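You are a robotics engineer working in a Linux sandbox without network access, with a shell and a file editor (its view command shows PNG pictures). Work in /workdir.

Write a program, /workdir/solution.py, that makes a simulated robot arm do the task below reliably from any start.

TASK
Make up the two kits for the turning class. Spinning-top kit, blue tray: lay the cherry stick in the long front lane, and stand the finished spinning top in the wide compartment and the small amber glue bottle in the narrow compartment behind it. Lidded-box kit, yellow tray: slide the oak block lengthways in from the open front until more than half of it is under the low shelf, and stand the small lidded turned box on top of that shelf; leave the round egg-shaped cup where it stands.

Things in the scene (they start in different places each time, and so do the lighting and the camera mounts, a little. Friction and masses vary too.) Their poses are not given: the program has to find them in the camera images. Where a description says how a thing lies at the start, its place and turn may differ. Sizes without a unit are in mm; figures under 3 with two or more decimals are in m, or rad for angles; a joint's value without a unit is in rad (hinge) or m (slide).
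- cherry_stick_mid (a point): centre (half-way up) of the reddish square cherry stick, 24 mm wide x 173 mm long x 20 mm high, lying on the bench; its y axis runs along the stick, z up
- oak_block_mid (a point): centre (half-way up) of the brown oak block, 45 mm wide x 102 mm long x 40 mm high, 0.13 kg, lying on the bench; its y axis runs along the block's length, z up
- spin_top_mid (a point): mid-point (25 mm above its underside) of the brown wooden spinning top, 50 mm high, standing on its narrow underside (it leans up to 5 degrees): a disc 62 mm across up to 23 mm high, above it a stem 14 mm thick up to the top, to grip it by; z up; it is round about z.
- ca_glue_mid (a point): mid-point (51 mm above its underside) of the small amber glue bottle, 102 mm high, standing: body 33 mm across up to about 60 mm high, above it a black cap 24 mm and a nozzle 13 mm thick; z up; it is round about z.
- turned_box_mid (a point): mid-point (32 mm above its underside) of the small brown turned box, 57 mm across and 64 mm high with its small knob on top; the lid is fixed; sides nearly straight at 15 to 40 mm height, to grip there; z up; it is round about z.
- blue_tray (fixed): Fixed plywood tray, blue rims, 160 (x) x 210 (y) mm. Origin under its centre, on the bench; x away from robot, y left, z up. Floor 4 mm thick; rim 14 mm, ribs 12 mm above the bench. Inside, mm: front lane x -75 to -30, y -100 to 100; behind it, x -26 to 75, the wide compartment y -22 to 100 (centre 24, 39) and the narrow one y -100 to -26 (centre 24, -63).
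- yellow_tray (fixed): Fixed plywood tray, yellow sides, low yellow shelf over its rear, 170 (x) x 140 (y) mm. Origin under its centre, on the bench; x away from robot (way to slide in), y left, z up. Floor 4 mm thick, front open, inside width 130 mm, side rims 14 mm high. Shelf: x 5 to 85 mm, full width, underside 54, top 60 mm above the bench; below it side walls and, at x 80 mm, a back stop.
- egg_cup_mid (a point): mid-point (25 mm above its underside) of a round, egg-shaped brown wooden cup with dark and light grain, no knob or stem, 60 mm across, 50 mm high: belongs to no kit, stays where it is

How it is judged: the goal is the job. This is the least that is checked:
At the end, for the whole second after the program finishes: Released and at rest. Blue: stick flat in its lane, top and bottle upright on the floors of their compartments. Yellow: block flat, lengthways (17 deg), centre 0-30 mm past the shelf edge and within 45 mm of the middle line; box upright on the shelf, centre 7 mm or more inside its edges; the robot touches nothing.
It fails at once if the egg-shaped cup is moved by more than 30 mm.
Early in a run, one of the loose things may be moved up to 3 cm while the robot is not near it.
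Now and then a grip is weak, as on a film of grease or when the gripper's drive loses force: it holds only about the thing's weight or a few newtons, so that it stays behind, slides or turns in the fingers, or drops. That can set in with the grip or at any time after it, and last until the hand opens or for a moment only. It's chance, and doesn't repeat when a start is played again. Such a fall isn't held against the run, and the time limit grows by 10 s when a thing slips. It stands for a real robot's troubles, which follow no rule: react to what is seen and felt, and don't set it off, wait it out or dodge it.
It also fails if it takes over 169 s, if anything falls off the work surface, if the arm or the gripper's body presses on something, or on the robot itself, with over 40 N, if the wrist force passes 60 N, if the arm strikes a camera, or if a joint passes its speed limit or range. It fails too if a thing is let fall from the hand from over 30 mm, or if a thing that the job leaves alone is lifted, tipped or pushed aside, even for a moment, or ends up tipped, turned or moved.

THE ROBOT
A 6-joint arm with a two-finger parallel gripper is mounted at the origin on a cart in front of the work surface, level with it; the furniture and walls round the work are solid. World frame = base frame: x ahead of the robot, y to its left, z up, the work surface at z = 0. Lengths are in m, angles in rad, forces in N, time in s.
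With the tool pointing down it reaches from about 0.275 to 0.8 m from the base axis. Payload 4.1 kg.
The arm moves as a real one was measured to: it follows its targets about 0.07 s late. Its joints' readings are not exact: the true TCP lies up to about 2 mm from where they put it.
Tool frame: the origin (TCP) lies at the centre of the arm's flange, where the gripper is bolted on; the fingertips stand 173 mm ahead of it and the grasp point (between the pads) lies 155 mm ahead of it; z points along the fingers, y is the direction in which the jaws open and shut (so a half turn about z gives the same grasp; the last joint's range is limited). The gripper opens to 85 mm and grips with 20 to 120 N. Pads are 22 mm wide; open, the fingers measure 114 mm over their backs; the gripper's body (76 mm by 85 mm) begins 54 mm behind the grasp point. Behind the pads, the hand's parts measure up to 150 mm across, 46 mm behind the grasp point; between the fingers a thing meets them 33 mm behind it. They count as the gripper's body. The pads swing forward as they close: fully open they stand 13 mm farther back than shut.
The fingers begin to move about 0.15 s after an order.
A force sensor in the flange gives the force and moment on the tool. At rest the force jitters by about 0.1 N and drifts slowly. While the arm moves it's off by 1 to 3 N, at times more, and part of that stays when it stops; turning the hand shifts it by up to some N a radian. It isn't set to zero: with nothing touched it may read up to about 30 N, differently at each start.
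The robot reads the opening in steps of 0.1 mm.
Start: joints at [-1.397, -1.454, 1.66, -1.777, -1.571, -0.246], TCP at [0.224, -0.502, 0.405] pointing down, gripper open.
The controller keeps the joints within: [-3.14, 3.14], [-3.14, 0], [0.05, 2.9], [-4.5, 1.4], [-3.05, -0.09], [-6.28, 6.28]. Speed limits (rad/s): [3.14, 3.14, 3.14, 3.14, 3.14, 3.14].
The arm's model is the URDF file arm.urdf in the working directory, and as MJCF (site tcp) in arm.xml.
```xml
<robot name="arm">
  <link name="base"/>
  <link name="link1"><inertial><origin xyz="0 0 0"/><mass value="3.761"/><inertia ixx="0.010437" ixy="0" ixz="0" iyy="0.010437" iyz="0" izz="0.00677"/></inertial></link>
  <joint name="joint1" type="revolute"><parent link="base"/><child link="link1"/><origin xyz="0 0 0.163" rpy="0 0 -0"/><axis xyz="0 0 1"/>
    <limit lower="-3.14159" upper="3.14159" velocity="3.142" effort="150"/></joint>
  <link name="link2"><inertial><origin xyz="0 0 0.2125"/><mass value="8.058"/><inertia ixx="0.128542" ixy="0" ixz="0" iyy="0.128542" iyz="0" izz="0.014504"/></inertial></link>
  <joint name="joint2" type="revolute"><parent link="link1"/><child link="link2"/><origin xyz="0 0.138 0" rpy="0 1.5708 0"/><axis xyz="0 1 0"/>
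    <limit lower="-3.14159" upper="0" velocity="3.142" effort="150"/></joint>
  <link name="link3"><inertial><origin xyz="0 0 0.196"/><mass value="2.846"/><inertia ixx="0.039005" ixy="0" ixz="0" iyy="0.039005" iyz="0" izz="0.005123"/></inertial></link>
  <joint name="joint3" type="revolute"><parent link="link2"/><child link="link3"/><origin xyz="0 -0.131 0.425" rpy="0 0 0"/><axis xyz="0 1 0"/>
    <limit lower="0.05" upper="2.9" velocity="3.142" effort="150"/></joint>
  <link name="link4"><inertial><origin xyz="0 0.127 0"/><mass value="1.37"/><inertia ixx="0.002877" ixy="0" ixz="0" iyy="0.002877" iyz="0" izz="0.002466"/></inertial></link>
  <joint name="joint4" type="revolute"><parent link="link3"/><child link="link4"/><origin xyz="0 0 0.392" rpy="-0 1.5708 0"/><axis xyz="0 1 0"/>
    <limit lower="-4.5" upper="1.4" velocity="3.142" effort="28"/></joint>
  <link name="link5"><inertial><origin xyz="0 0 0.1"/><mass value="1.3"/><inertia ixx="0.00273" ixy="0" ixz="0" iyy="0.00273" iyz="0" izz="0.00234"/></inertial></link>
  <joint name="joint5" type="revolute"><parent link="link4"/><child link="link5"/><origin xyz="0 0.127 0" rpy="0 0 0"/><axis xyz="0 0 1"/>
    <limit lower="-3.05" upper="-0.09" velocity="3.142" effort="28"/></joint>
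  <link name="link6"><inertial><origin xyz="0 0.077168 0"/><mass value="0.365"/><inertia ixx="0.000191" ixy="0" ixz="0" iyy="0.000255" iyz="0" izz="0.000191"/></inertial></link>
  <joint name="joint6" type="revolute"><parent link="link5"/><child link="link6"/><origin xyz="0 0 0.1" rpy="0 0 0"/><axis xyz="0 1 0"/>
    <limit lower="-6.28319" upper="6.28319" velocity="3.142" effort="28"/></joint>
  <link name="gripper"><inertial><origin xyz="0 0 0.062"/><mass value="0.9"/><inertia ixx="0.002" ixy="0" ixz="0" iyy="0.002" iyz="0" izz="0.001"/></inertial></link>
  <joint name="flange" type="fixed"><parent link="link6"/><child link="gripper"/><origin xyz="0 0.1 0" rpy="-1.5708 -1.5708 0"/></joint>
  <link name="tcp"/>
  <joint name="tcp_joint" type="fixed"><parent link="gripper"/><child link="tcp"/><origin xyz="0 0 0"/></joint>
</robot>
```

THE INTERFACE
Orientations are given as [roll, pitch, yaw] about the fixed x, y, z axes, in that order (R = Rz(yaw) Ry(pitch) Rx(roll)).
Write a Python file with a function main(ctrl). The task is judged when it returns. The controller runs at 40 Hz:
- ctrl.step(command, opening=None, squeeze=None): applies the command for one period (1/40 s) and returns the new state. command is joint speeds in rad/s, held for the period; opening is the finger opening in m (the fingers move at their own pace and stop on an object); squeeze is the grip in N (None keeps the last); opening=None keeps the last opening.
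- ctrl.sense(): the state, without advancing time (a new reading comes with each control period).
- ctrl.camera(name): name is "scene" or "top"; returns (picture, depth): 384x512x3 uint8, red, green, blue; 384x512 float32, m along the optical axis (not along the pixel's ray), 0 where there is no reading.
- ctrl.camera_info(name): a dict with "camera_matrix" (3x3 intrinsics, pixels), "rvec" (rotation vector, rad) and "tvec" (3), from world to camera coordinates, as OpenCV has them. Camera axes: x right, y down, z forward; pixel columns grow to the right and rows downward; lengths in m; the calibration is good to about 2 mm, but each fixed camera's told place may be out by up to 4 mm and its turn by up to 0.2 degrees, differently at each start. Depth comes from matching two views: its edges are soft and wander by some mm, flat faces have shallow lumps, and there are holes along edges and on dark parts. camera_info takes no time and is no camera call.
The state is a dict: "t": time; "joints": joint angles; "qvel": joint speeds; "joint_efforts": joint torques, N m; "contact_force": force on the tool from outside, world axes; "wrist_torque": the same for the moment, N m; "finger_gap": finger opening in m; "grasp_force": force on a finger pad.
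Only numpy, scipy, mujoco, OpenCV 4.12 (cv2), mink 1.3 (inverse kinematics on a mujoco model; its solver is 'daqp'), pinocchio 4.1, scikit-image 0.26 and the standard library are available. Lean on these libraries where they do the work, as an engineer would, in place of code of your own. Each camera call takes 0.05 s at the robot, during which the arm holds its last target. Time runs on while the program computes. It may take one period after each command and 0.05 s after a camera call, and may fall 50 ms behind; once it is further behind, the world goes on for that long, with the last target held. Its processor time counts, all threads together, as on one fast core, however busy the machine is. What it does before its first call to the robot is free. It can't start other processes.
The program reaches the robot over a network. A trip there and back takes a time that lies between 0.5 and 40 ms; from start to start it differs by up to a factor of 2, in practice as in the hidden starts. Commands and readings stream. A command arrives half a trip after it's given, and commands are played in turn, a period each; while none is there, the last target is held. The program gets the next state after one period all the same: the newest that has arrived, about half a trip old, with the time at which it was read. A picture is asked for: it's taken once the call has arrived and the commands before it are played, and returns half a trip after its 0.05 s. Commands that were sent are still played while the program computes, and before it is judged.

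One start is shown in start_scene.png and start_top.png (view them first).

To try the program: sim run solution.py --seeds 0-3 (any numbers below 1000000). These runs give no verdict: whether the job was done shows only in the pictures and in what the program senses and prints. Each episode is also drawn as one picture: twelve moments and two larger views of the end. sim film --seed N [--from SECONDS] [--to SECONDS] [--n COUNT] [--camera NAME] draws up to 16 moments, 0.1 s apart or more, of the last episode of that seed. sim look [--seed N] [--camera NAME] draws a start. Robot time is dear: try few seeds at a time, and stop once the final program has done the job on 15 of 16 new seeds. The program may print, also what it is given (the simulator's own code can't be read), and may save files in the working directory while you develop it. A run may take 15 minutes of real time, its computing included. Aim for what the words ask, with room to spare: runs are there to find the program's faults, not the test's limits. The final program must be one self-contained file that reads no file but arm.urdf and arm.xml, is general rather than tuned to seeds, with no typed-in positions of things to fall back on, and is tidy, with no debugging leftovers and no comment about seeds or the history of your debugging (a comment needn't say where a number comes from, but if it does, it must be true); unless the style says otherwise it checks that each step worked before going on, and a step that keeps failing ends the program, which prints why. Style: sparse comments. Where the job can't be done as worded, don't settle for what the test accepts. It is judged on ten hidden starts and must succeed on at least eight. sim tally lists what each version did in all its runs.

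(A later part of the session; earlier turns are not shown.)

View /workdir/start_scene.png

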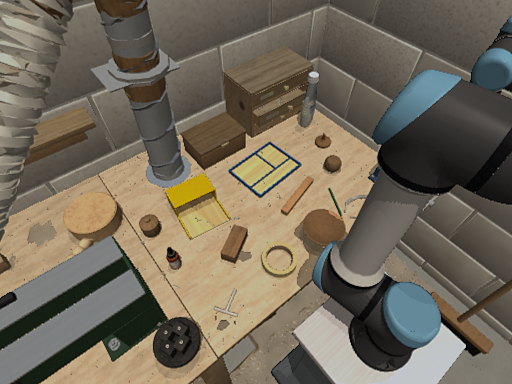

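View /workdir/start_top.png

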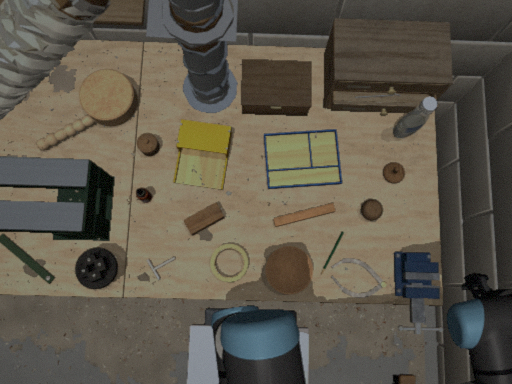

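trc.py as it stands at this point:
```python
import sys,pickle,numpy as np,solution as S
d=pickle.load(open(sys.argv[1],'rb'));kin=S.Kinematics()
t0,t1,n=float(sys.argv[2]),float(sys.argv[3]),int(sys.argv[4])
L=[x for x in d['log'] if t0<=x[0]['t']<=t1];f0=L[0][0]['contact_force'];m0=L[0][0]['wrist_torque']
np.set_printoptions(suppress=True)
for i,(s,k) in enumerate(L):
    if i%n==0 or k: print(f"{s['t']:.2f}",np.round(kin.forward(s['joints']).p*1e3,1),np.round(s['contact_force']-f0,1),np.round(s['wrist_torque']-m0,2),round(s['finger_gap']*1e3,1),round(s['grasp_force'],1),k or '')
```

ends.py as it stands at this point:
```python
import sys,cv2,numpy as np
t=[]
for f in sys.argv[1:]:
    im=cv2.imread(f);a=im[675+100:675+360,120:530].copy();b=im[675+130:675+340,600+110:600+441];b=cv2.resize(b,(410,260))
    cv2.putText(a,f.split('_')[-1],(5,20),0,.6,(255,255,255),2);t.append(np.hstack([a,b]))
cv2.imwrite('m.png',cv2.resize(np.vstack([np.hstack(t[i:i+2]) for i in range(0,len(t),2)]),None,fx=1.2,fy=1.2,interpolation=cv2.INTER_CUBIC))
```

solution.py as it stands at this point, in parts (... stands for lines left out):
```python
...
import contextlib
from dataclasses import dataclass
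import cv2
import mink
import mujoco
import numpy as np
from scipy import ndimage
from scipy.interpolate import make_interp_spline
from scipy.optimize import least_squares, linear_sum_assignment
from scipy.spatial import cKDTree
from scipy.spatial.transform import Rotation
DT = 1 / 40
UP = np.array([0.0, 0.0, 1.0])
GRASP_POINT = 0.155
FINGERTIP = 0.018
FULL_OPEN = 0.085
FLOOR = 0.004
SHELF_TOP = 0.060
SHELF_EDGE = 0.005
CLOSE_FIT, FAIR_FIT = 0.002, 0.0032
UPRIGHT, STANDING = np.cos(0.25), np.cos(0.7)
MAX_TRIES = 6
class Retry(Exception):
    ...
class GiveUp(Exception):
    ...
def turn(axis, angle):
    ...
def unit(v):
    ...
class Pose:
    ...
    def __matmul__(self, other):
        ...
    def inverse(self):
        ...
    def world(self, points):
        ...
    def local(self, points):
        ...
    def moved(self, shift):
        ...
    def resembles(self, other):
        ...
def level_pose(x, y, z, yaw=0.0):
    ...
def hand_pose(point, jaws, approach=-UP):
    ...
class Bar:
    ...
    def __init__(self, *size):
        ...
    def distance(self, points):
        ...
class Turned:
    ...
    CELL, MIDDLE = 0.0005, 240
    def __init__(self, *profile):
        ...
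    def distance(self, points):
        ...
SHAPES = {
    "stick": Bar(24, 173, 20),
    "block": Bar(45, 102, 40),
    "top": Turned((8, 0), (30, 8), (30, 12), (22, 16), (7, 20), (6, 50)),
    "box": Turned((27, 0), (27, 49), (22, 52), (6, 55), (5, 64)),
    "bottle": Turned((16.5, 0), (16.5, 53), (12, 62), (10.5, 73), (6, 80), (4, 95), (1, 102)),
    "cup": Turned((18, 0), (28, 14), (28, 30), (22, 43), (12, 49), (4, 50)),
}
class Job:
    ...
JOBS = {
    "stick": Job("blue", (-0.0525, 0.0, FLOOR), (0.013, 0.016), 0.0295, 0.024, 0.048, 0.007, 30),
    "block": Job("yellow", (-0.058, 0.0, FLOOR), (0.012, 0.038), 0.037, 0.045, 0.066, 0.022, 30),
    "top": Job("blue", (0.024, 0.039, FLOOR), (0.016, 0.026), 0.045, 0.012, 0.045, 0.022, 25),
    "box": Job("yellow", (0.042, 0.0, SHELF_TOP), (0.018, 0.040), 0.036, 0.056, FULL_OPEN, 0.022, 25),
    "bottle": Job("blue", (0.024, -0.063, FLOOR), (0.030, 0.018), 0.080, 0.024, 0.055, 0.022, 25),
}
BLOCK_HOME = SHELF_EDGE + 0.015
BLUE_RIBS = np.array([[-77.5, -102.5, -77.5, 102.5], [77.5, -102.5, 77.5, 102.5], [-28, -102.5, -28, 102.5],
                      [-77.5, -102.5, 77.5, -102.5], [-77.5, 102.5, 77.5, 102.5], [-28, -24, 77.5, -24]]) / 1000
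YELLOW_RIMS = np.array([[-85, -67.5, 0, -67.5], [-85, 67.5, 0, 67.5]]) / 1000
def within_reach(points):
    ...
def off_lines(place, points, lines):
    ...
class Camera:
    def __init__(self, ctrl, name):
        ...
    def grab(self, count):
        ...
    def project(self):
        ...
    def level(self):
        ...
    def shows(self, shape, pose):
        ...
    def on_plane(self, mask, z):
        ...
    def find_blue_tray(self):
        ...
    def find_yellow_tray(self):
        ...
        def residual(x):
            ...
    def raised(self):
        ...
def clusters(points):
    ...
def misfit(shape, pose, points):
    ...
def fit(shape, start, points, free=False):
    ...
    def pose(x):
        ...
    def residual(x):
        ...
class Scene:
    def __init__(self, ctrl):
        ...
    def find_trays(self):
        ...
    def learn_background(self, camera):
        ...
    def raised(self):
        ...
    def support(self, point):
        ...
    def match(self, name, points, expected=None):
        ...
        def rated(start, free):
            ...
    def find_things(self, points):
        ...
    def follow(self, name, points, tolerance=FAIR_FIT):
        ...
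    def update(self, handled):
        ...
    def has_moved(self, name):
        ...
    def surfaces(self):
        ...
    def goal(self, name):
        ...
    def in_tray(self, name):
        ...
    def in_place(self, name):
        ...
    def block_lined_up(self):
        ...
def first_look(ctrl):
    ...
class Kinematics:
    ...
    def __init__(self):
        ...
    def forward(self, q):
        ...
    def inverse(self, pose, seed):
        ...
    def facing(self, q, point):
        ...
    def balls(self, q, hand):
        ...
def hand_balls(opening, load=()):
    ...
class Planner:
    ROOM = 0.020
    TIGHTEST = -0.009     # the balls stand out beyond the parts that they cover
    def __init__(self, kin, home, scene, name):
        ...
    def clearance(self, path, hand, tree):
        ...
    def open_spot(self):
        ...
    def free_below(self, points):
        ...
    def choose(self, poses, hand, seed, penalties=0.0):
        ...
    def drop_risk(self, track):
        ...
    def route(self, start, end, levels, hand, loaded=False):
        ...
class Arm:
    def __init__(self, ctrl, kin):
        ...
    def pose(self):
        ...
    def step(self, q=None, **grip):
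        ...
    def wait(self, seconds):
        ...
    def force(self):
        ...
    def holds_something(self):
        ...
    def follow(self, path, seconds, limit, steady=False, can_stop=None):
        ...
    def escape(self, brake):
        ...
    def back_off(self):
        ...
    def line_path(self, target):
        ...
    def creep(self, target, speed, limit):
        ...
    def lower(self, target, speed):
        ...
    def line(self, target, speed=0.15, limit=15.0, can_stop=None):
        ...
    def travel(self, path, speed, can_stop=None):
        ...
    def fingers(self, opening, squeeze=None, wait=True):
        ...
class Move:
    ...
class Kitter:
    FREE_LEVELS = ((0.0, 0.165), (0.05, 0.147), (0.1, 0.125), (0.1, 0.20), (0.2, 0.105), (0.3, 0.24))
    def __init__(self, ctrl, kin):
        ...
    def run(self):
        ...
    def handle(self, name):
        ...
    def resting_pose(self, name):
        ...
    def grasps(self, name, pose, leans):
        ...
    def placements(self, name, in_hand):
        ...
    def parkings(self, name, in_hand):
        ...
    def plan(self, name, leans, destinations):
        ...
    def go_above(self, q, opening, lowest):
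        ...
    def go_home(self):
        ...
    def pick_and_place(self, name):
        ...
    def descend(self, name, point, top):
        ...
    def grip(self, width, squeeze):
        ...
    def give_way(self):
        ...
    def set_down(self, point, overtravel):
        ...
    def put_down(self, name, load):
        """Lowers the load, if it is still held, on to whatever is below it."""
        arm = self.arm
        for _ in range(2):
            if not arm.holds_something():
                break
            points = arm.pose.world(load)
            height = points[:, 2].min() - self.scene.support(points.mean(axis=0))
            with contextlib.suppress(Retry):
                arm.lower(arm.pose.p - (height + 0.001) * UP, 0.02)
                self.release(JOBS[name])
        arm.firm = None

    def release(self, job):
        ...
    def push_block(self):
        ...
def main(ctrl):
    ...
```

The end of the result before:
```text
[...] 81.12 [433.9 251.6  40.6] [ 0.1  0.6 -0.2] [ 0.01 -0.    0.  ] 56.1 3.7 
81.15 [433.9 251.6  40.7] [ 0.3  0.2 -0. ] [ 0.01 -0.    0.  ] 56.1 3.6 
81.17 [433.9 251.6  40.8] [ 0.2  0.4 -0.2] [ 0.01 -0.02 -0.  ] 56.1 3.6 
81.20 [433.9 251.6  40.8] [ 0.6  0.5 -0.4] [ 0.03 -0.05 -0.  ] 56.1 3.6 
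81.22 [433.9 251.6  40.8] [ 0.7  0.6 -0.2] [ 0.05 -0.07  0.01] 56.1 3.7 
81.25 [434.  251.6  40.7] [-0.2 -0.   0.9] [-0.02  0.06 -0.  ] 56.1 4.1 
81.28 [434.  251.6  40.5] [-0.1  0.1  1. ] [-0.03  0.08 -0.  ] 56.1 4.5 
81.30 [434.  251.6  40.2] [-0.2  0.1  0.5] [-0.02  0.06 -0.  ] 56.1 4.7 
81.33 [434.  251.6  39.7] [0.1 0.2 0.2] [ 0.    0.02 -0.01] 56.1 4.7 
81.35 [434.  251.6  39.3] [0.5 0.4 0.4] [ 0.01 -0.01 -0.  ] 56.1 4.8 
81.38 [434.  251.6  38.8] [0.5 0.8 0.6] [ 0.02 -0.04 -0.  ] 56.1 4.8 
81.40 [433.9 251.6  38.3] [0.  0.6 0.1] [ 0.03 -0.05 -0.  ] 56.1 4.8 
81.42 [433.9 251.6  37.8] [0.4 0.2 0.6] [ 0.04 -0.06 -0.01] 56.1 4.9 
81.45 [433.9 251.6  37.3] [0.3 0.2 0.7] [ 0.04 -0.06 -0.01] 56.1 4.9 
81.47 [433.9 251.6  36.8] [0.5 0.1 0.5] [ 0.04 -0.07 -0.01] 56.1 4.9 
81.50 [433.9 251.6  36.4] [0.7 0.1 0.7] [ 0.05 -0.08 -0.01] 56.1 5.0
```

```bash
cd /workdir; f=data/r_770049949135.pkl; python3 trc.py $f 67.3 69 1 | cut -c1-110; python3 - <<'E'
import pickle,subprocess
f='/workdir/data/r_770049949135.pkl';d=pickle.load(open(f,'rb'))
t=[s['t'] for s,k in d['log'] if k.get('squeeze')][-1]
print(subprocess.run(f'cd /workdir;python3 trc.py {f} {t+.2} {t+.9} 1',shell=True,capture_output=True,text=True).stdout)
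E
```

```text
67.31 [437.  251.5  61. ] [0. 0. 0.] [0. 0. 0.] 55.4 28.0 
67.33 [437.  251.4  61. ] [-0.2 -0.  -0.2] [ 0.   -0.01 -0.01] 55.4 28.0 
67.36 [437.  251.4  61. ] [-0.4 -0.3  0.1] [-0.01 -0.   -0.  ] 55.4 28.0 
67.38 [437.  251.5  60.9] [-0.5 -0.3  0.2] [ 0.01 -0.01 -0.01] 55.4 28.0 
67.41 [437.  251.5  60.7] [ 0.1 -0.   0.3] [-0.   -0.02 -0.  ] 55.4 28.0 
67.43 [437.  251.5  60.3] [0.  0.1 0.4] [-0.   -0.02 -0.01] 55.4 28.0 
67.46 [437.  251.5  59.8] [-0.2 -0.   0.2] [ 0.   -0.01 -0.  ] 55.4 28.0 
67.48 [437.  251.5  59.4] [-0.   0.1  0.1] [ 0.   -0.01 -0.  ] 55.4 28.0 
67.51 [437.  251.5  58.8] [-0.2 -0.4  0.8] [-0.01 -0.01 -0.01] 55.4 28.0 
67.53 [437.  251.5  58.3] [-0.1 -0.   0.9] [-0.   -0.01 -0.01] 55.4 28.0 
67.56 [437.  251.5  57.8] [0.4 0.2 1.1] [-0.01 -0.01 -0.  ] 55.4 28.0 
67.58 [437.  251.5  57.3] [-0.  -0.1  0.9] [-0.   -0.01 -0.  ] 55.4 28.0 
67.61 [437.  251.5  56.8] [0.2 0.1 0.9] [ 0.   -0.02 -0.01] 55.4 28.0 
67.63 [437.  251.5  56.3] [0.3 0.1 0.3] [-0.   -0.02 -0.01] 55.4 28.0 
67.66 [437.  251.5  55.8] [-0.   0.1  0.9] [-0.   -0.01 -0.  ] 55.4 28.0 
67.68 [437.  251.5  55.3] [0.1 0.5 0.6] [ 0.   -0.01 -0.01] 55.4 28.0 
67.71 [437.  251.5  54.8] [0.2 0.1 1. ] [ 0.   -0.01 -0.  ] 55.4 28.0 
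67.73 [437.  251.5  54.3] [0.1 0.4 0.6] [ 0.   -0.01 -0.  ] 55.4 28.0 
67.76 [437.  251.5  53.8] [0.1 0.6 1. ] [-0.   -0.01 -0.  ] 55.4 28.0 
67.78 [437.  251.5  53.3] [-0.3  0.1  1.1] [-0.   -0.01 -0.  ] 55.4 28.0 
67.81 [437.  251.5  52.8] [-0.1  0.3  0.9] [-0.01 -0.01 -0.  ] 55.4 28.0 
67.83 [437.  251.5  52.3] [-0.2  0.2  0.6] [-0.01 -0.01 -0.01] 55.4 28.0 
67.86 [437.  251.5  51.8] [-0.2 -0.1  0.7] [-0.   -0.01  0.  ] 55.4 28.0 
67.88 [437.  251.5  51.3] [0.2 0.1 0.2] [ 0.   -0.02 -0.  ] 55.4 28.0 
67.91 [437.  251.5  50.8] [0.1 0.4 0.4] [ 0.   -0.01 -0.  ] 55.4 28.0 
67.93 [437.  251.4  50.3] [-0.4 -0.1  0.1] [-0.   -0.01 -0.01] 55.4 28.0 
67.96 [437.  251.5  49.8] [ 0.  -0.6  0.1] [-0.01 -0.01 -0.  ] 55.4 28.0 
67.98 [437.  251.4  49.3] [ 0.4 -0.9  0.8] [-0.   -0.01 -0.01] 55.4 28.0 
68.01 [437.  251.4  48.8] [ 0.1 -0.7  0.8] [-0.   -0.02 -0.01] 55.4 28.0 
68.03 [437.  251.4  48.3] [ 0.1 -0.5  1. ] [ 0.   -0.01 -0.  ] 55.4 28.0 
68.06 [437.  251.4  47.8] [ 0.5 -0.4  0.9] [-0.   -0.02 -0.01] 55.4 28.0 
68.08 [437.  251.4  47.3] [ 0.5 -0.4  1. ] [-0.01 -0.01 -0.  ] 55.4 28.0 
68.11 [437.  251.4  46.8] [ 0.3 -0.5  0.6] [ 0.   -0.01 -0.  ] 55.4 28.0 
68.13 [437.  251.4  46.3] [-0.3 -0.5  0.3] [-0.   -0.01 -0.01] 55.4 28.0 
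68.16 [437.  251.4  45.8] [ 0.  -0.8  0.6] [-0.   -0.01 -0.01] 55.4 28.0 
68.18 [437.  251.4  45.3] [-0.3 -0.5  0.2] [-0.   -0.02 -0.  ] 55.4 28.0 
68.21 [437.  251.5  44.8] [-0.1 -0.8  0.5] [-0.01 -0.01 -0.01] 55.4 28.0 
68.23 [437.  251.5  44.3] [-0.8 -0.3  0.2] [-0.   -0.01 -0.  ] 55.4 28.0 
68.26 [437.  251.5  43.8] [-0.5 -0.2  0.5] [-0.01 -0.01 -0.01] 55.4 28.0 
68.28 [437.  251.5  43.3] [-0.2  0.2  0.6] [-0.   -0.01 -0.01] 55.4 28.0 
68.31 [437.  251.5  42.8] [-0.  -0.1  0.4] [-0.   -0.02 -0.  ] 55.4 28.0 
68.33 [437.  251.5  42.3] [ 0.3 -0.4  0.8] [ 0.   -0.01 -0.  ] 55.4 28.0 
68.36 [437.  251.5  41.8] [ 0.5 -0.4  0.7] [-0.   -0.01 -0.  ] 55.4 28.0 
68.38 [437.  251.5  41.3] [ 0.4 -0.   0.5] [-0.   -0.02 -0.  ] 55.4 28.0 
68.41 [437.  251.6  40.9] [-10.6   1.7  20.3] [ 0.35  2.61 -0.03] 55.4 30.2 
68.43 [437.  251.7  40.7] [-17.9  -1.6  34.6] [-0.46  4.72 -0.03] 55.4 32.2 
68.46 [436.9 251.8  40.7] [-14.6  -2.2  28.7] [-0.6   3.84 -0.02] 55.4 31.4 
68.48 [436.9 251.8  41. ] [-6.4 -1.6 11.5] [-0.39  1.65 -0.04] 55.4 29.3 
68.51 [436.9 251.7  41.1] [-3.6 -1.1  6.1] [-0.27  0.95 -0.03] 55.4 28.7 
68.53 [436.9 251.7  41.1] [-3.3 -1.   5.5] [-0.19  0.84 -0.03] 55.4 28.6 
68.56 [437.  251.7  41.1] [-3.4 -0.4  6.2] [-0.14  0.85 -0.03] 55.4 28.7 
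68.58 [437.  251.7  41.1] [-3.3 -0.3  6.6] [-0.11  0.86 -0.03] 55.4 28.7 
68.61 [437.  251.7  41.1] [-3.4 -0.3  6.9] [-0.1   0.86 -0.02] 55.4 28.7 
68.63 [437.  251.7  41.1] [-3.5 -0.2  6.9] [-0.1   0.88 -0.02] 55.4 28.8 
68.66 [437.  251.7  41.1] [-3.5 -0.2  7.3] [-0.1   0.9  -0.03] 55.4 28.8 
68.68 [437.  251.7  41. ] [-4.5 -0.2  9. ] [-0.1   1.17 -0.03] 55.4 29.0 
68.71 [437.  251.7  41. ] [-7.1 -0.6 13.9] [-0.12  1.85 -0.04] 55.4 29.6 
68.73 [437.  251.7  40.9] [-10.2  -1.3  19.6] [-0.28  2.67 -0.03] 55.4 30.3 
68.76 [436.9 251.8  40.9] [-8.5 -1.1 16.3] [-0.38  2.19 -0.03] 55.4 29.9 
68.78 [436.9 251.8  41. ] [-4.  -1.4  7.2] [-0.38  1.05 -0.04] 55.4 28.8 
68.81 [436.9 251.7  41.1] [-2.8 -1.   4.9] [-0.33  0.69 -0.03] 55.4 28.5 
68.83 [436.9 251.7  41.1] [-2.5 -0.8  4.5] [-0.27  0.63 -0.03] 55.4 28.5 
68.86 [437.  251.7  41.1] [-2.4 -0.6  5.1] [-0.24  0.6  -0.03] 55.4 28.5 {'opening': 0.077375, 'squeeze': None
68.88 [437.  251.7  41.1] [-2.4 -0.8  5.5] [-0.23  0.61 -0.03] 55.4 28.5 
68.91 [437.  251.7  41.1] [-2.6 -0.4  5.3] [-0.22  0.64 -0.02] 55.4 28.6 
68.93 [437.  251.7  41.1] [-2.7 -0.8  5.7] [-0.22  0.66 -0.02] 55.4 28.6 
68.96 [437.  251.7  41.1] [-2.5 -0.5  5.6] [-0.22  0.67 -0.03] 55.4 28.6 
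68.98 [437.  251.7  41.1] [-2.7 -0.6  5.8] [-0.22  0.68 -0.03] 55.4 28.6 
107.73 [ 585.5 -299.5   80. ] [0. 0. 0.] [0. 0. 0.] 43.0 0.0 
107.76 [ 585.5 -299.5   80. ] [-0.2  0.1 -0. ] [-0.01 -0.    0.  ] 39.2 0.0 
107.78 [ 585.5 -299.5   80. ] [ 0.  -0.2  0.1] [-0.    0.    0.01] 35.5 0.0 
107.81 [ 585.5 -299.5   80. ] [0.4 0.  0.1] [ 0.   -0.01 -0.  ] 31.8 0.0 
107.83 [ 585.5 -299.5   80. ] [-0.1  0.2  0.1] [-0. -0.  0.] 28.0 0.0 
107.86 [ 585.5 -299.5   80. ] [0.5 0.7 3. ] [ 0.18 -0.24 -0.  ] 24.4 19.8 
107.88 [ 585.6 -299.5   80.1] [-0.1 -0.2 -0.6] [-0.02 -0.03  0.  ] 23.9 21.2 
107.91 [ 585.5 -299.5   80. ] [0.2 0.1 0. ] [ 0.05 -0.03  0.  ] 23.9 21.4 
107.93 [ 585.5 -299.5   80. ] [0.3 0.3 0.2] [ 0.06 -0.02  0.  ] 23.9 21.4 
107.96 [ 585.5 -299.5   80. ] [ 0.2 -0.1  0.1] [ 0.06 -0.02  0.  ] 23.9 21.4 
107.98 [ 585.5 -299.5   80. ] [0.2 0.3 0.2] [ 0.06 -0.02  0.  ] 23.9 21.4 
108.01 [ 585.5 -299.5   80. ] [0.  0.3 0.1] [ 0.06 -0.03  0.  ] 23.9 21.4 
108.03 [ 585.5 -299.5   80. ] [ 0.2 -0.  -0.1] [ 0.05 -0.03  0.01] 23.9 21.4 
108.06 [ 585.5 -299.5   80. ] [-0.1  0.2  0.1] [ 0.05 -0.04  0.  ] 23.9 21.3 
108.08 [ 585.5 -299.5   80. ] [ 0.3 -0.  -0.6] [ 0.03 -0.05  0.01] 23.9 21.2 
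108.11 [ 585.5 -299.5   80.1] [ 0.2 -0.1 -0.8] [ 0. -0.  0.] 23.9 21.2 
108.13 [ 585.4 -299.5   80.2] [-0.1  0.2 -0.6] [0.01 0.   0.  ] 23.9 21.2 
108.16 [ 585.4 -299.5   80.4] [-0.   0.1 -0.2] [ 0. -0. -0.] 23.9 21.2 
108.18 [ 585.4 -299.5   80.8] [ 0.2  0.4 -1.1] [ 0. -0.  0.] 23.9 21.2 
108.21 [ 585.4 -299.5   81.3] [-0.4  0.5 -1.2] [-0. -0.  0.] 23.9 21.2 
108.23 [ 585.4 -299.5   82. ] [-0.5  0.6 -1.2] [0.   0.01 0.01] 23.9 21.2 
108.26 [ 585.4 -299.5   82.9] [-0.1  0.8 -1.5] [0.01 0.   0.  ] 23.9 21.2 
108.28 [ 585.4 -299.5   84. ] [ 0.   0.  -1.6] [ 0. -0. -0.] 23.9 21.2 
108.31 [ 585.5 -299.5   85.2] [-0.   0.4 -2.1] [0.01 0.   0.  ] 23.9 21.2 
108.33 [ 585.5 -299.5   86.7] [ 0.1 -0.2 -1.9] [-0.  0. -0.] 23.9 21.2 
108.36 [ 585.5 -299.5   88.3] [-0.2  0.6 -1.2] [ 0.   -0.    0.01] 23.9 21.2 
108.38 [ 585.5 -299.5   90.1] [-0.5  0.1 -1.1] [-0. -0. -0.] 23.9 21.2 
108.41 [ 585.5 -299.5   92.1] [-0.2  0.3 -1.4] [-0.01 -0.    0.01] 23.9 21.2
```

```bash
cd /workdir; sed -i 's/(height + 0.001) \* UP, 0.02)/(height + 0.001) * UP, 0.015)/' solution.py; grep -n "0.001) \* UP" solution.py; sim run solution.py --seeds 200-207 | grep -v drawn
```

```text
991:                arm.lower(arm.pose.p - (height + 0.001) * UP, 0.015)
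seed 200: ran (83.52 s, 1.86 s of it while the program computed)
  peaks (forces smoothed over 0.04 s; joint_speed as a share of its limit): {'wrist_N': 11.36, 'joint_speed': 0.55}
  printed:
    Both kits are made up.
seed 201: ran (93.77 s, 1.28 s of it while the program computed)
  peaks (forces smoothed over 0.04 s; joint_speed as a share of its limit): {'wrist_N': 11.08, 'joint_speed': 0.59}
  printed:
    42.2 s, top: the grip went weak
    Both kits are made up.
seed 202: ran (86.89 s, 1.72 s of it while the program computed)
  peaks (forces smoothed over 0.04 s; joint_speed as a share of its limit): {'wrist_N': 11.35, 'joint_speed': 0.59}
  printed:
    Both kits are made up.
seed 203: ran (87.68 s, 1.69 s of it while the program computed)
  peaks (forces smoothed over 0.04 s; joint_speed as a share of its limit): {'wrist_N': 9.42, 'joint_speed': 0.54}
  printed:
    3.5 s, stick: it is not where it was expected
    Both kits are made up.
seed 204: ran (81.3 s, 1.97 s of it while the program computed)
  peaks (forces smoothed over 0.04 s; joint_speed as a share of its limit): {'wrist_N': 11.43, 'joint_speed': 0.53}
  printed:
    Both kits are made up.
seed 205: ran (83.17 s, 1.53 s of it while the program computed)
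  peaks (forces smoothed over 0.04 s; joint_speed as a share of its limit): {'wrist_N': 10.71, 'joint_speed': 0.55}
  printed:
    Both kits are made up.
seed 206: ran (84.79 s, 2.51 s of it while the program computed)
  peaks (forces smoothed over 0.04 s; joint_speed as a share of its limit): {'wrist_N': 10.38, 'joint_speed': 0.54}
  printed:
    Both kits are made up.
seed 207: ran (101.51 s, 1.86 s of it while the program computed)
  peaks (forces smoothed over 0.04 s; joint_speed as a share of its limit): {'wrist_N': 11.69, 'joint_speed': 0.56}
  printed:
    27.8 s, block: it is not where it was expected
    50.8 s, top: it slipped in the fingers
    Both kits are made up.
8 run
```

```bash
cd /workdir; sim run solution.py --seeds 208-215 | grep -v drawn; python3 ends.py pics/film_*_20[0-7].png; cp m.png m2.png; python3 ends.py pics/film_*_20[89].png pics/film_*_21[0-5].png; sim tally | tail -25; wc -l solution.py
```

View /workdir/m2.png

View /workdir/m.png

```text
seed 208: ran (86.76 s, 1.62 s of it while the program computed)
  peaks (forces smoothed over 0.04 s; joint_speed as a share of its limit): {'wrist_N': 9.67, 'joint_speed': 0.6}
  printed:
    Both kits are made up.
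seed 209: ran (97.9 s, 1.72 s of it while the program computed)
  peaks (forces smoothed over 0.04 s; joint_speed as a share of its limit): {'wrist_N': 29.84, 'joint_speed': 0.54}
  printed:
    7.0 s, stick: the grip went weak
    49.1 s, top: the grip went weak
    Both kits are made up.
seed 210: ran (82.48 s, 1.58 s of it while the program computed)
  peaks (forces smoothed over 0.04 s; joint_speed as a share of its limit): {'wrist_N': 10.97, 'joint_speed': 0.56}
  printed:
    Both kits are made up.
seed 211: ran (87.14 s, 2.01 s of it while the program computed)
  peaks (forces smoothed over 0.04 s; joint_speed as a share of its limit): {'wrist_N': 10.69, 'joint_speed': 0.59}
  printed:
    Both kits are made up.
seed 212: ran (90.55 s, 1.54 s of it while the program computed)
  peaks (forces smoothed over 0.04 s; joint_speed as a share of its limit): {'wrist_N': 10.46, 'joint_speed': 0.55}
  printed:
    20.8 s, block: the grip went weak
    Both kits are made up.
seed 213: ran (90.31 s, 1.05 s of it while the program computed)
  peaks (forces smoothed over 0.04 s; joint_speed as a share of its limit): {'wrist_N': 12.7, 'joint_speed': 0.55}
  printed:
    72.9 s, bottle: the hand met something
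    Both kits are made up.
seed 214: ran (94.64 s, 1.75 s of it while the program computed)
  peaks (forces smoothed over 0.04 s; joint_speed as a share of its limit): {'wrist_N': 10.73, 'joint_speed': 0.57}
  printed:
    73.2 s, bottle: the grip went weak
    Both kits are made up.
seed 215: ran (104.06 s, 1.77 s of it while the program computed)
  peaks (forces smoothed over 0.04 s; joint_speed as a share of its limit): {'wrist_N': 11.24, 'joint_speed': 0.5}
  printed:
    3.9 s, stick: it is not where it was expected
    64.8 s, box: the grip went weak
    Both kits are made up.
8 run
versions 1-1: 12 runs
version 2, dev.py: 2 runs, on seeds 0-1; peak wrist force 18 N, highest fall 0 mm, largest shift of a thing to be left alone 0 mm
version 3, dev.py: 4 runs, on seeds 6-9; peak wrist force 59 N, highest fall 10 mm, largest shift of a thing to be left alone 0 mm
version 4, dev.py: 8 runs, on seeds 7-14; peak wrist force 13 N, highest fall 0 mm, largest shift of a thing to be left alone 0 mm
version 5, dev.py: 4 runs, on seeds 15-18; peak wrist force 14 N, highest fall 0 mm, largest shift of a thing to be left alone 0 mm
version 6, dev.py: 3 runs, on seeds 20-22; peak wrist force 45 N, highest fall 735 mm, largest shift of a thing to be left alone 0 mm
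version 7, dev.py: 4 runs, on seeds 20-23; peak wrist force 53 N, highest fall 54 mm, largest shift of a thing to be left alone 0 mm
version 8, dev.py: 3 runs, on seeds 21,23-24; peak wrist force 62 N, highest fall 38 mm, largest shift of a thing to be left alone 0 mm
version 9, dev.py: 2 runs, on seeds 21,23; peak wrist force 10 N, highest fall 32 mm, largest shift of a thing to be left alone 0 mm
version 10, dev.py: 2 runs, on seeds 25-26; peak wrist force 15 N, highest fall 65 mm, largest shift of a thing to be left alone 0 mm
version 11, solution.py: 8 runs, on seeds 100-107; peak wrist force 23 N, highest fall 0 mm, largest shift of a thing to be left alone 0 mm
version 12, dev.py: 1 runs, on seeds 102; peak wrist force 28 N, highest fall 0 mm, largest shift of a thing to be left alone 0 mm
version 13, solution.py as it stands: 16 runs, on seeds 200-215; peak wrist force 30 N, highest fall 17 mm, largest shift of a thing to be left alone 0 mm
1033 solution.py
```

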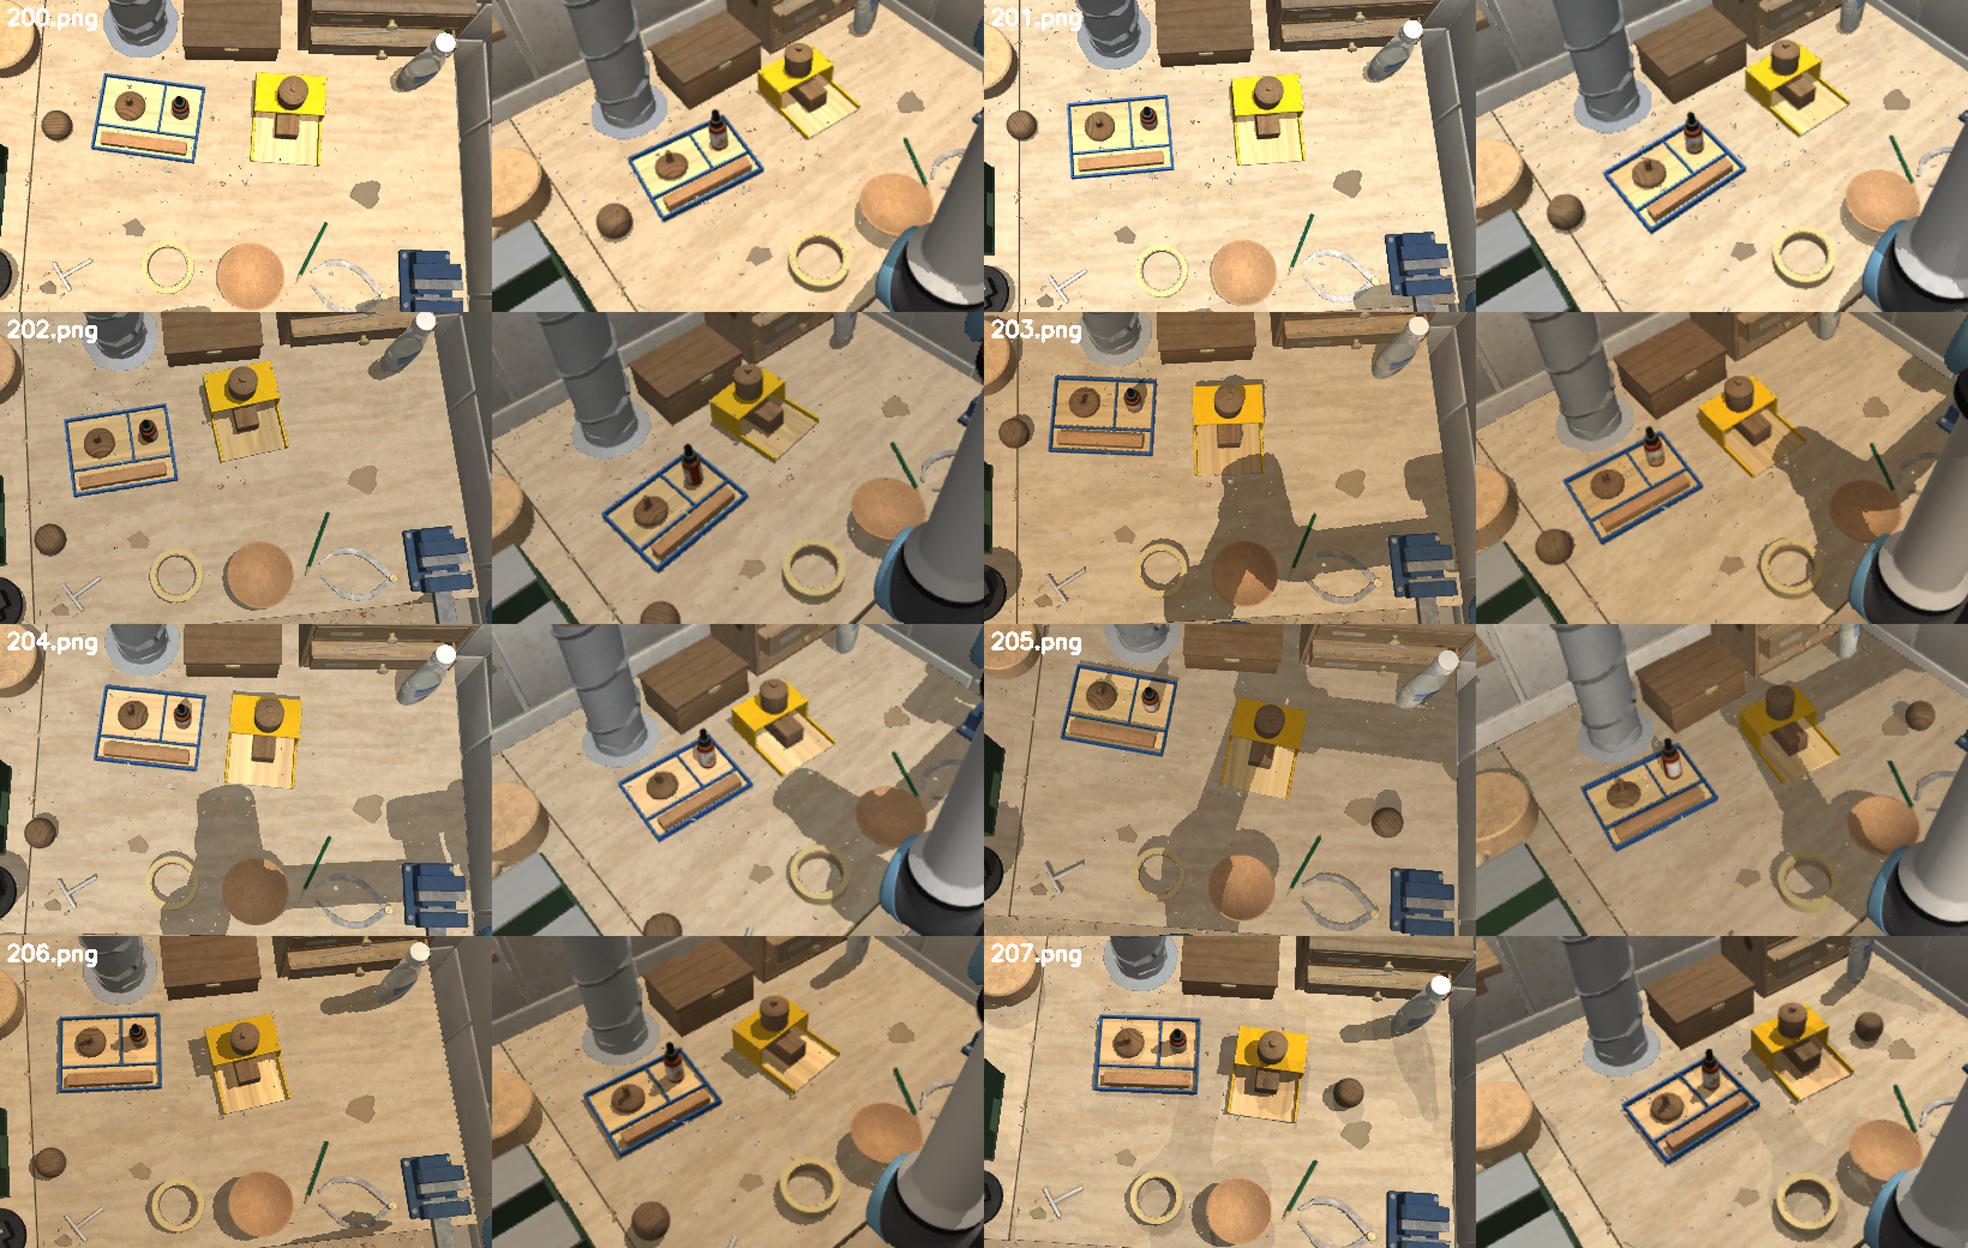

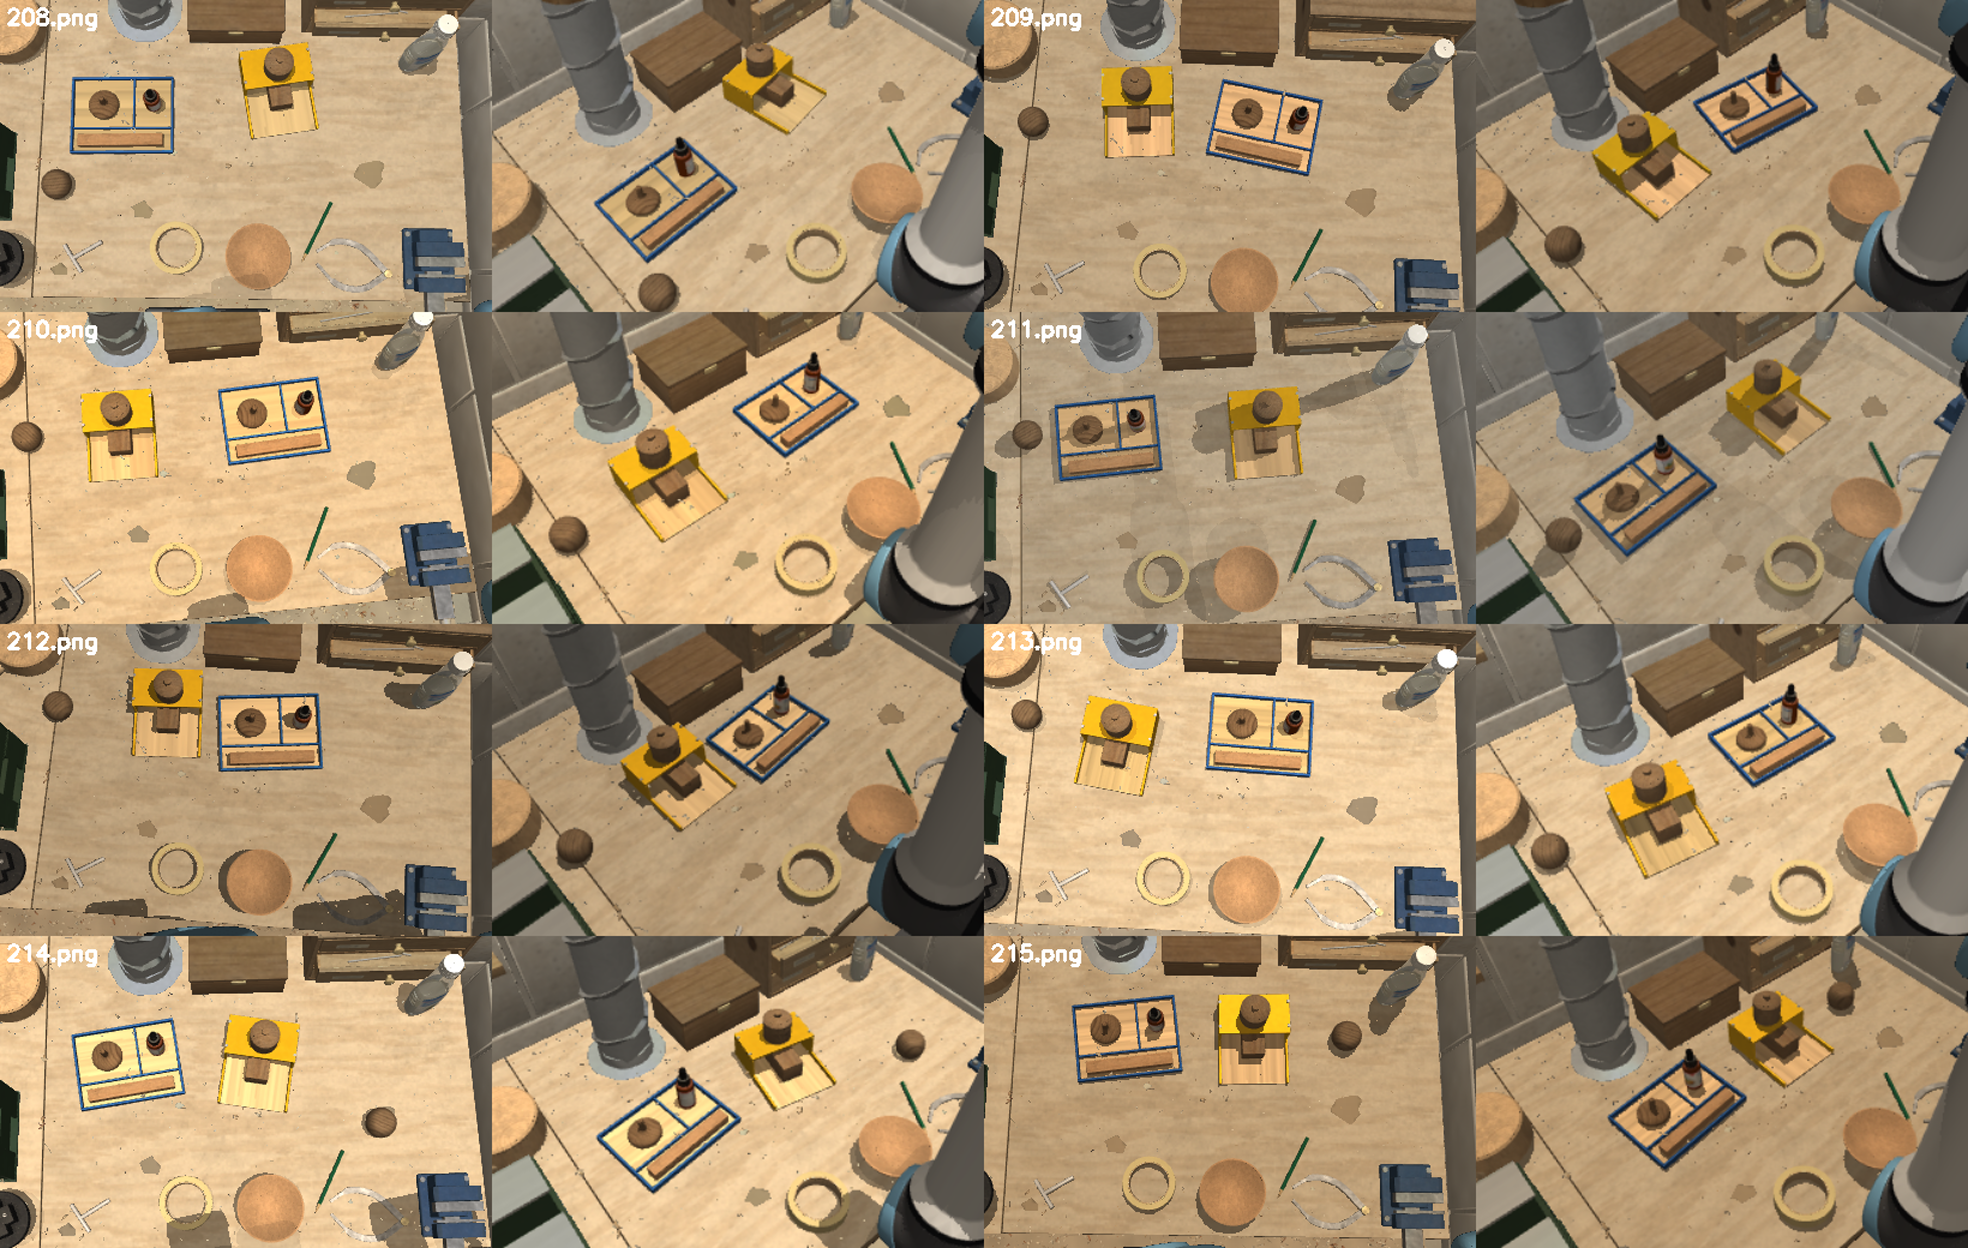

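```bash
cd /workdir; grep -n -e "#" -e "print(" -e "open(" -e "^import" -e "^from" solution.py; rm -rf data __pycache__ m.png m2.png; ls *.py | grep -v solution.py | xargs rm; ls; sim tally | tail -1
```

```text
2:import contextlib
3:from dataclasses import dataclass
5:import cv2
6:import mink
7:import mujoco
8:import numpy as np
9:from scipy import ndimage
10:from scipy.interpolate import make_interp_spline
11:from scipy.optimize import least_squares, linear_sum_assignment
12:from scipy.spatial import cKDTree
13:from scipy.spatial.transform import Rotation
36:# ---------------------------------------------------------------- geometry
129:    spot: tuple       # where its underside is set down, in the tray's frame
130:    leeway: tuple     # how far from there it still counts as in place
131:    grip_z: float     # of the grasp point above its underside
133:    opening: float    # to take it
134:    let_go: float     # how much wider than the thing, to leave it
151:# -------------------------------------------------------------- perception
186:        self.solid = self.seen & (slope < 3.0 * self.depth)    # not smeared over an edge
323:        # Both cameras' places are a little out: move each to their common opinion.
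371:            # The box looks much alike from all sides, but it hardly comes to rest aslant.
420:        doubtful = {handled} - {"block"}      # most of the block is out of sight once it is in place
447:        for tray, lines in (("blue", BLUE_RIBS), ("yellow", YELLOW_RIMS)):    # too thin for the depth pictures
493:# ------------------------------------------------------------------ the arm
549:    TIGHTEST = -0.009     # the balls stand out beyond the parts that they cover
654:        self.firm = None          # (gap, force) of the present grip when it was taken
767:# ------------------------------------------------------------------ the job
805:                print(f"{self.arm.state['t']:.1f} s, {name}: {trouble}")
908:                print(f"{arm.state['t']:.1f} s, withdrawing: {trouble}")
917:            # With no room to lean the hand over a toppled thing, first bring it into the open.
932:            # A height taken from the cameras is less sure than that of a thing standing on a known surface.
1031:        print("Both kits are made up.")
1033:        print(f"Stopped: {reason}.")
arm.urdf
arm.xml
pics
solution.py
start_scene.png
start_top.png
version 13, solution.py as it stands: 16 runs, on seeds 200-215; peak wrist force 30 N, highest fall 17 mm, largest shift of a thing to be left alone 0 mm
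```

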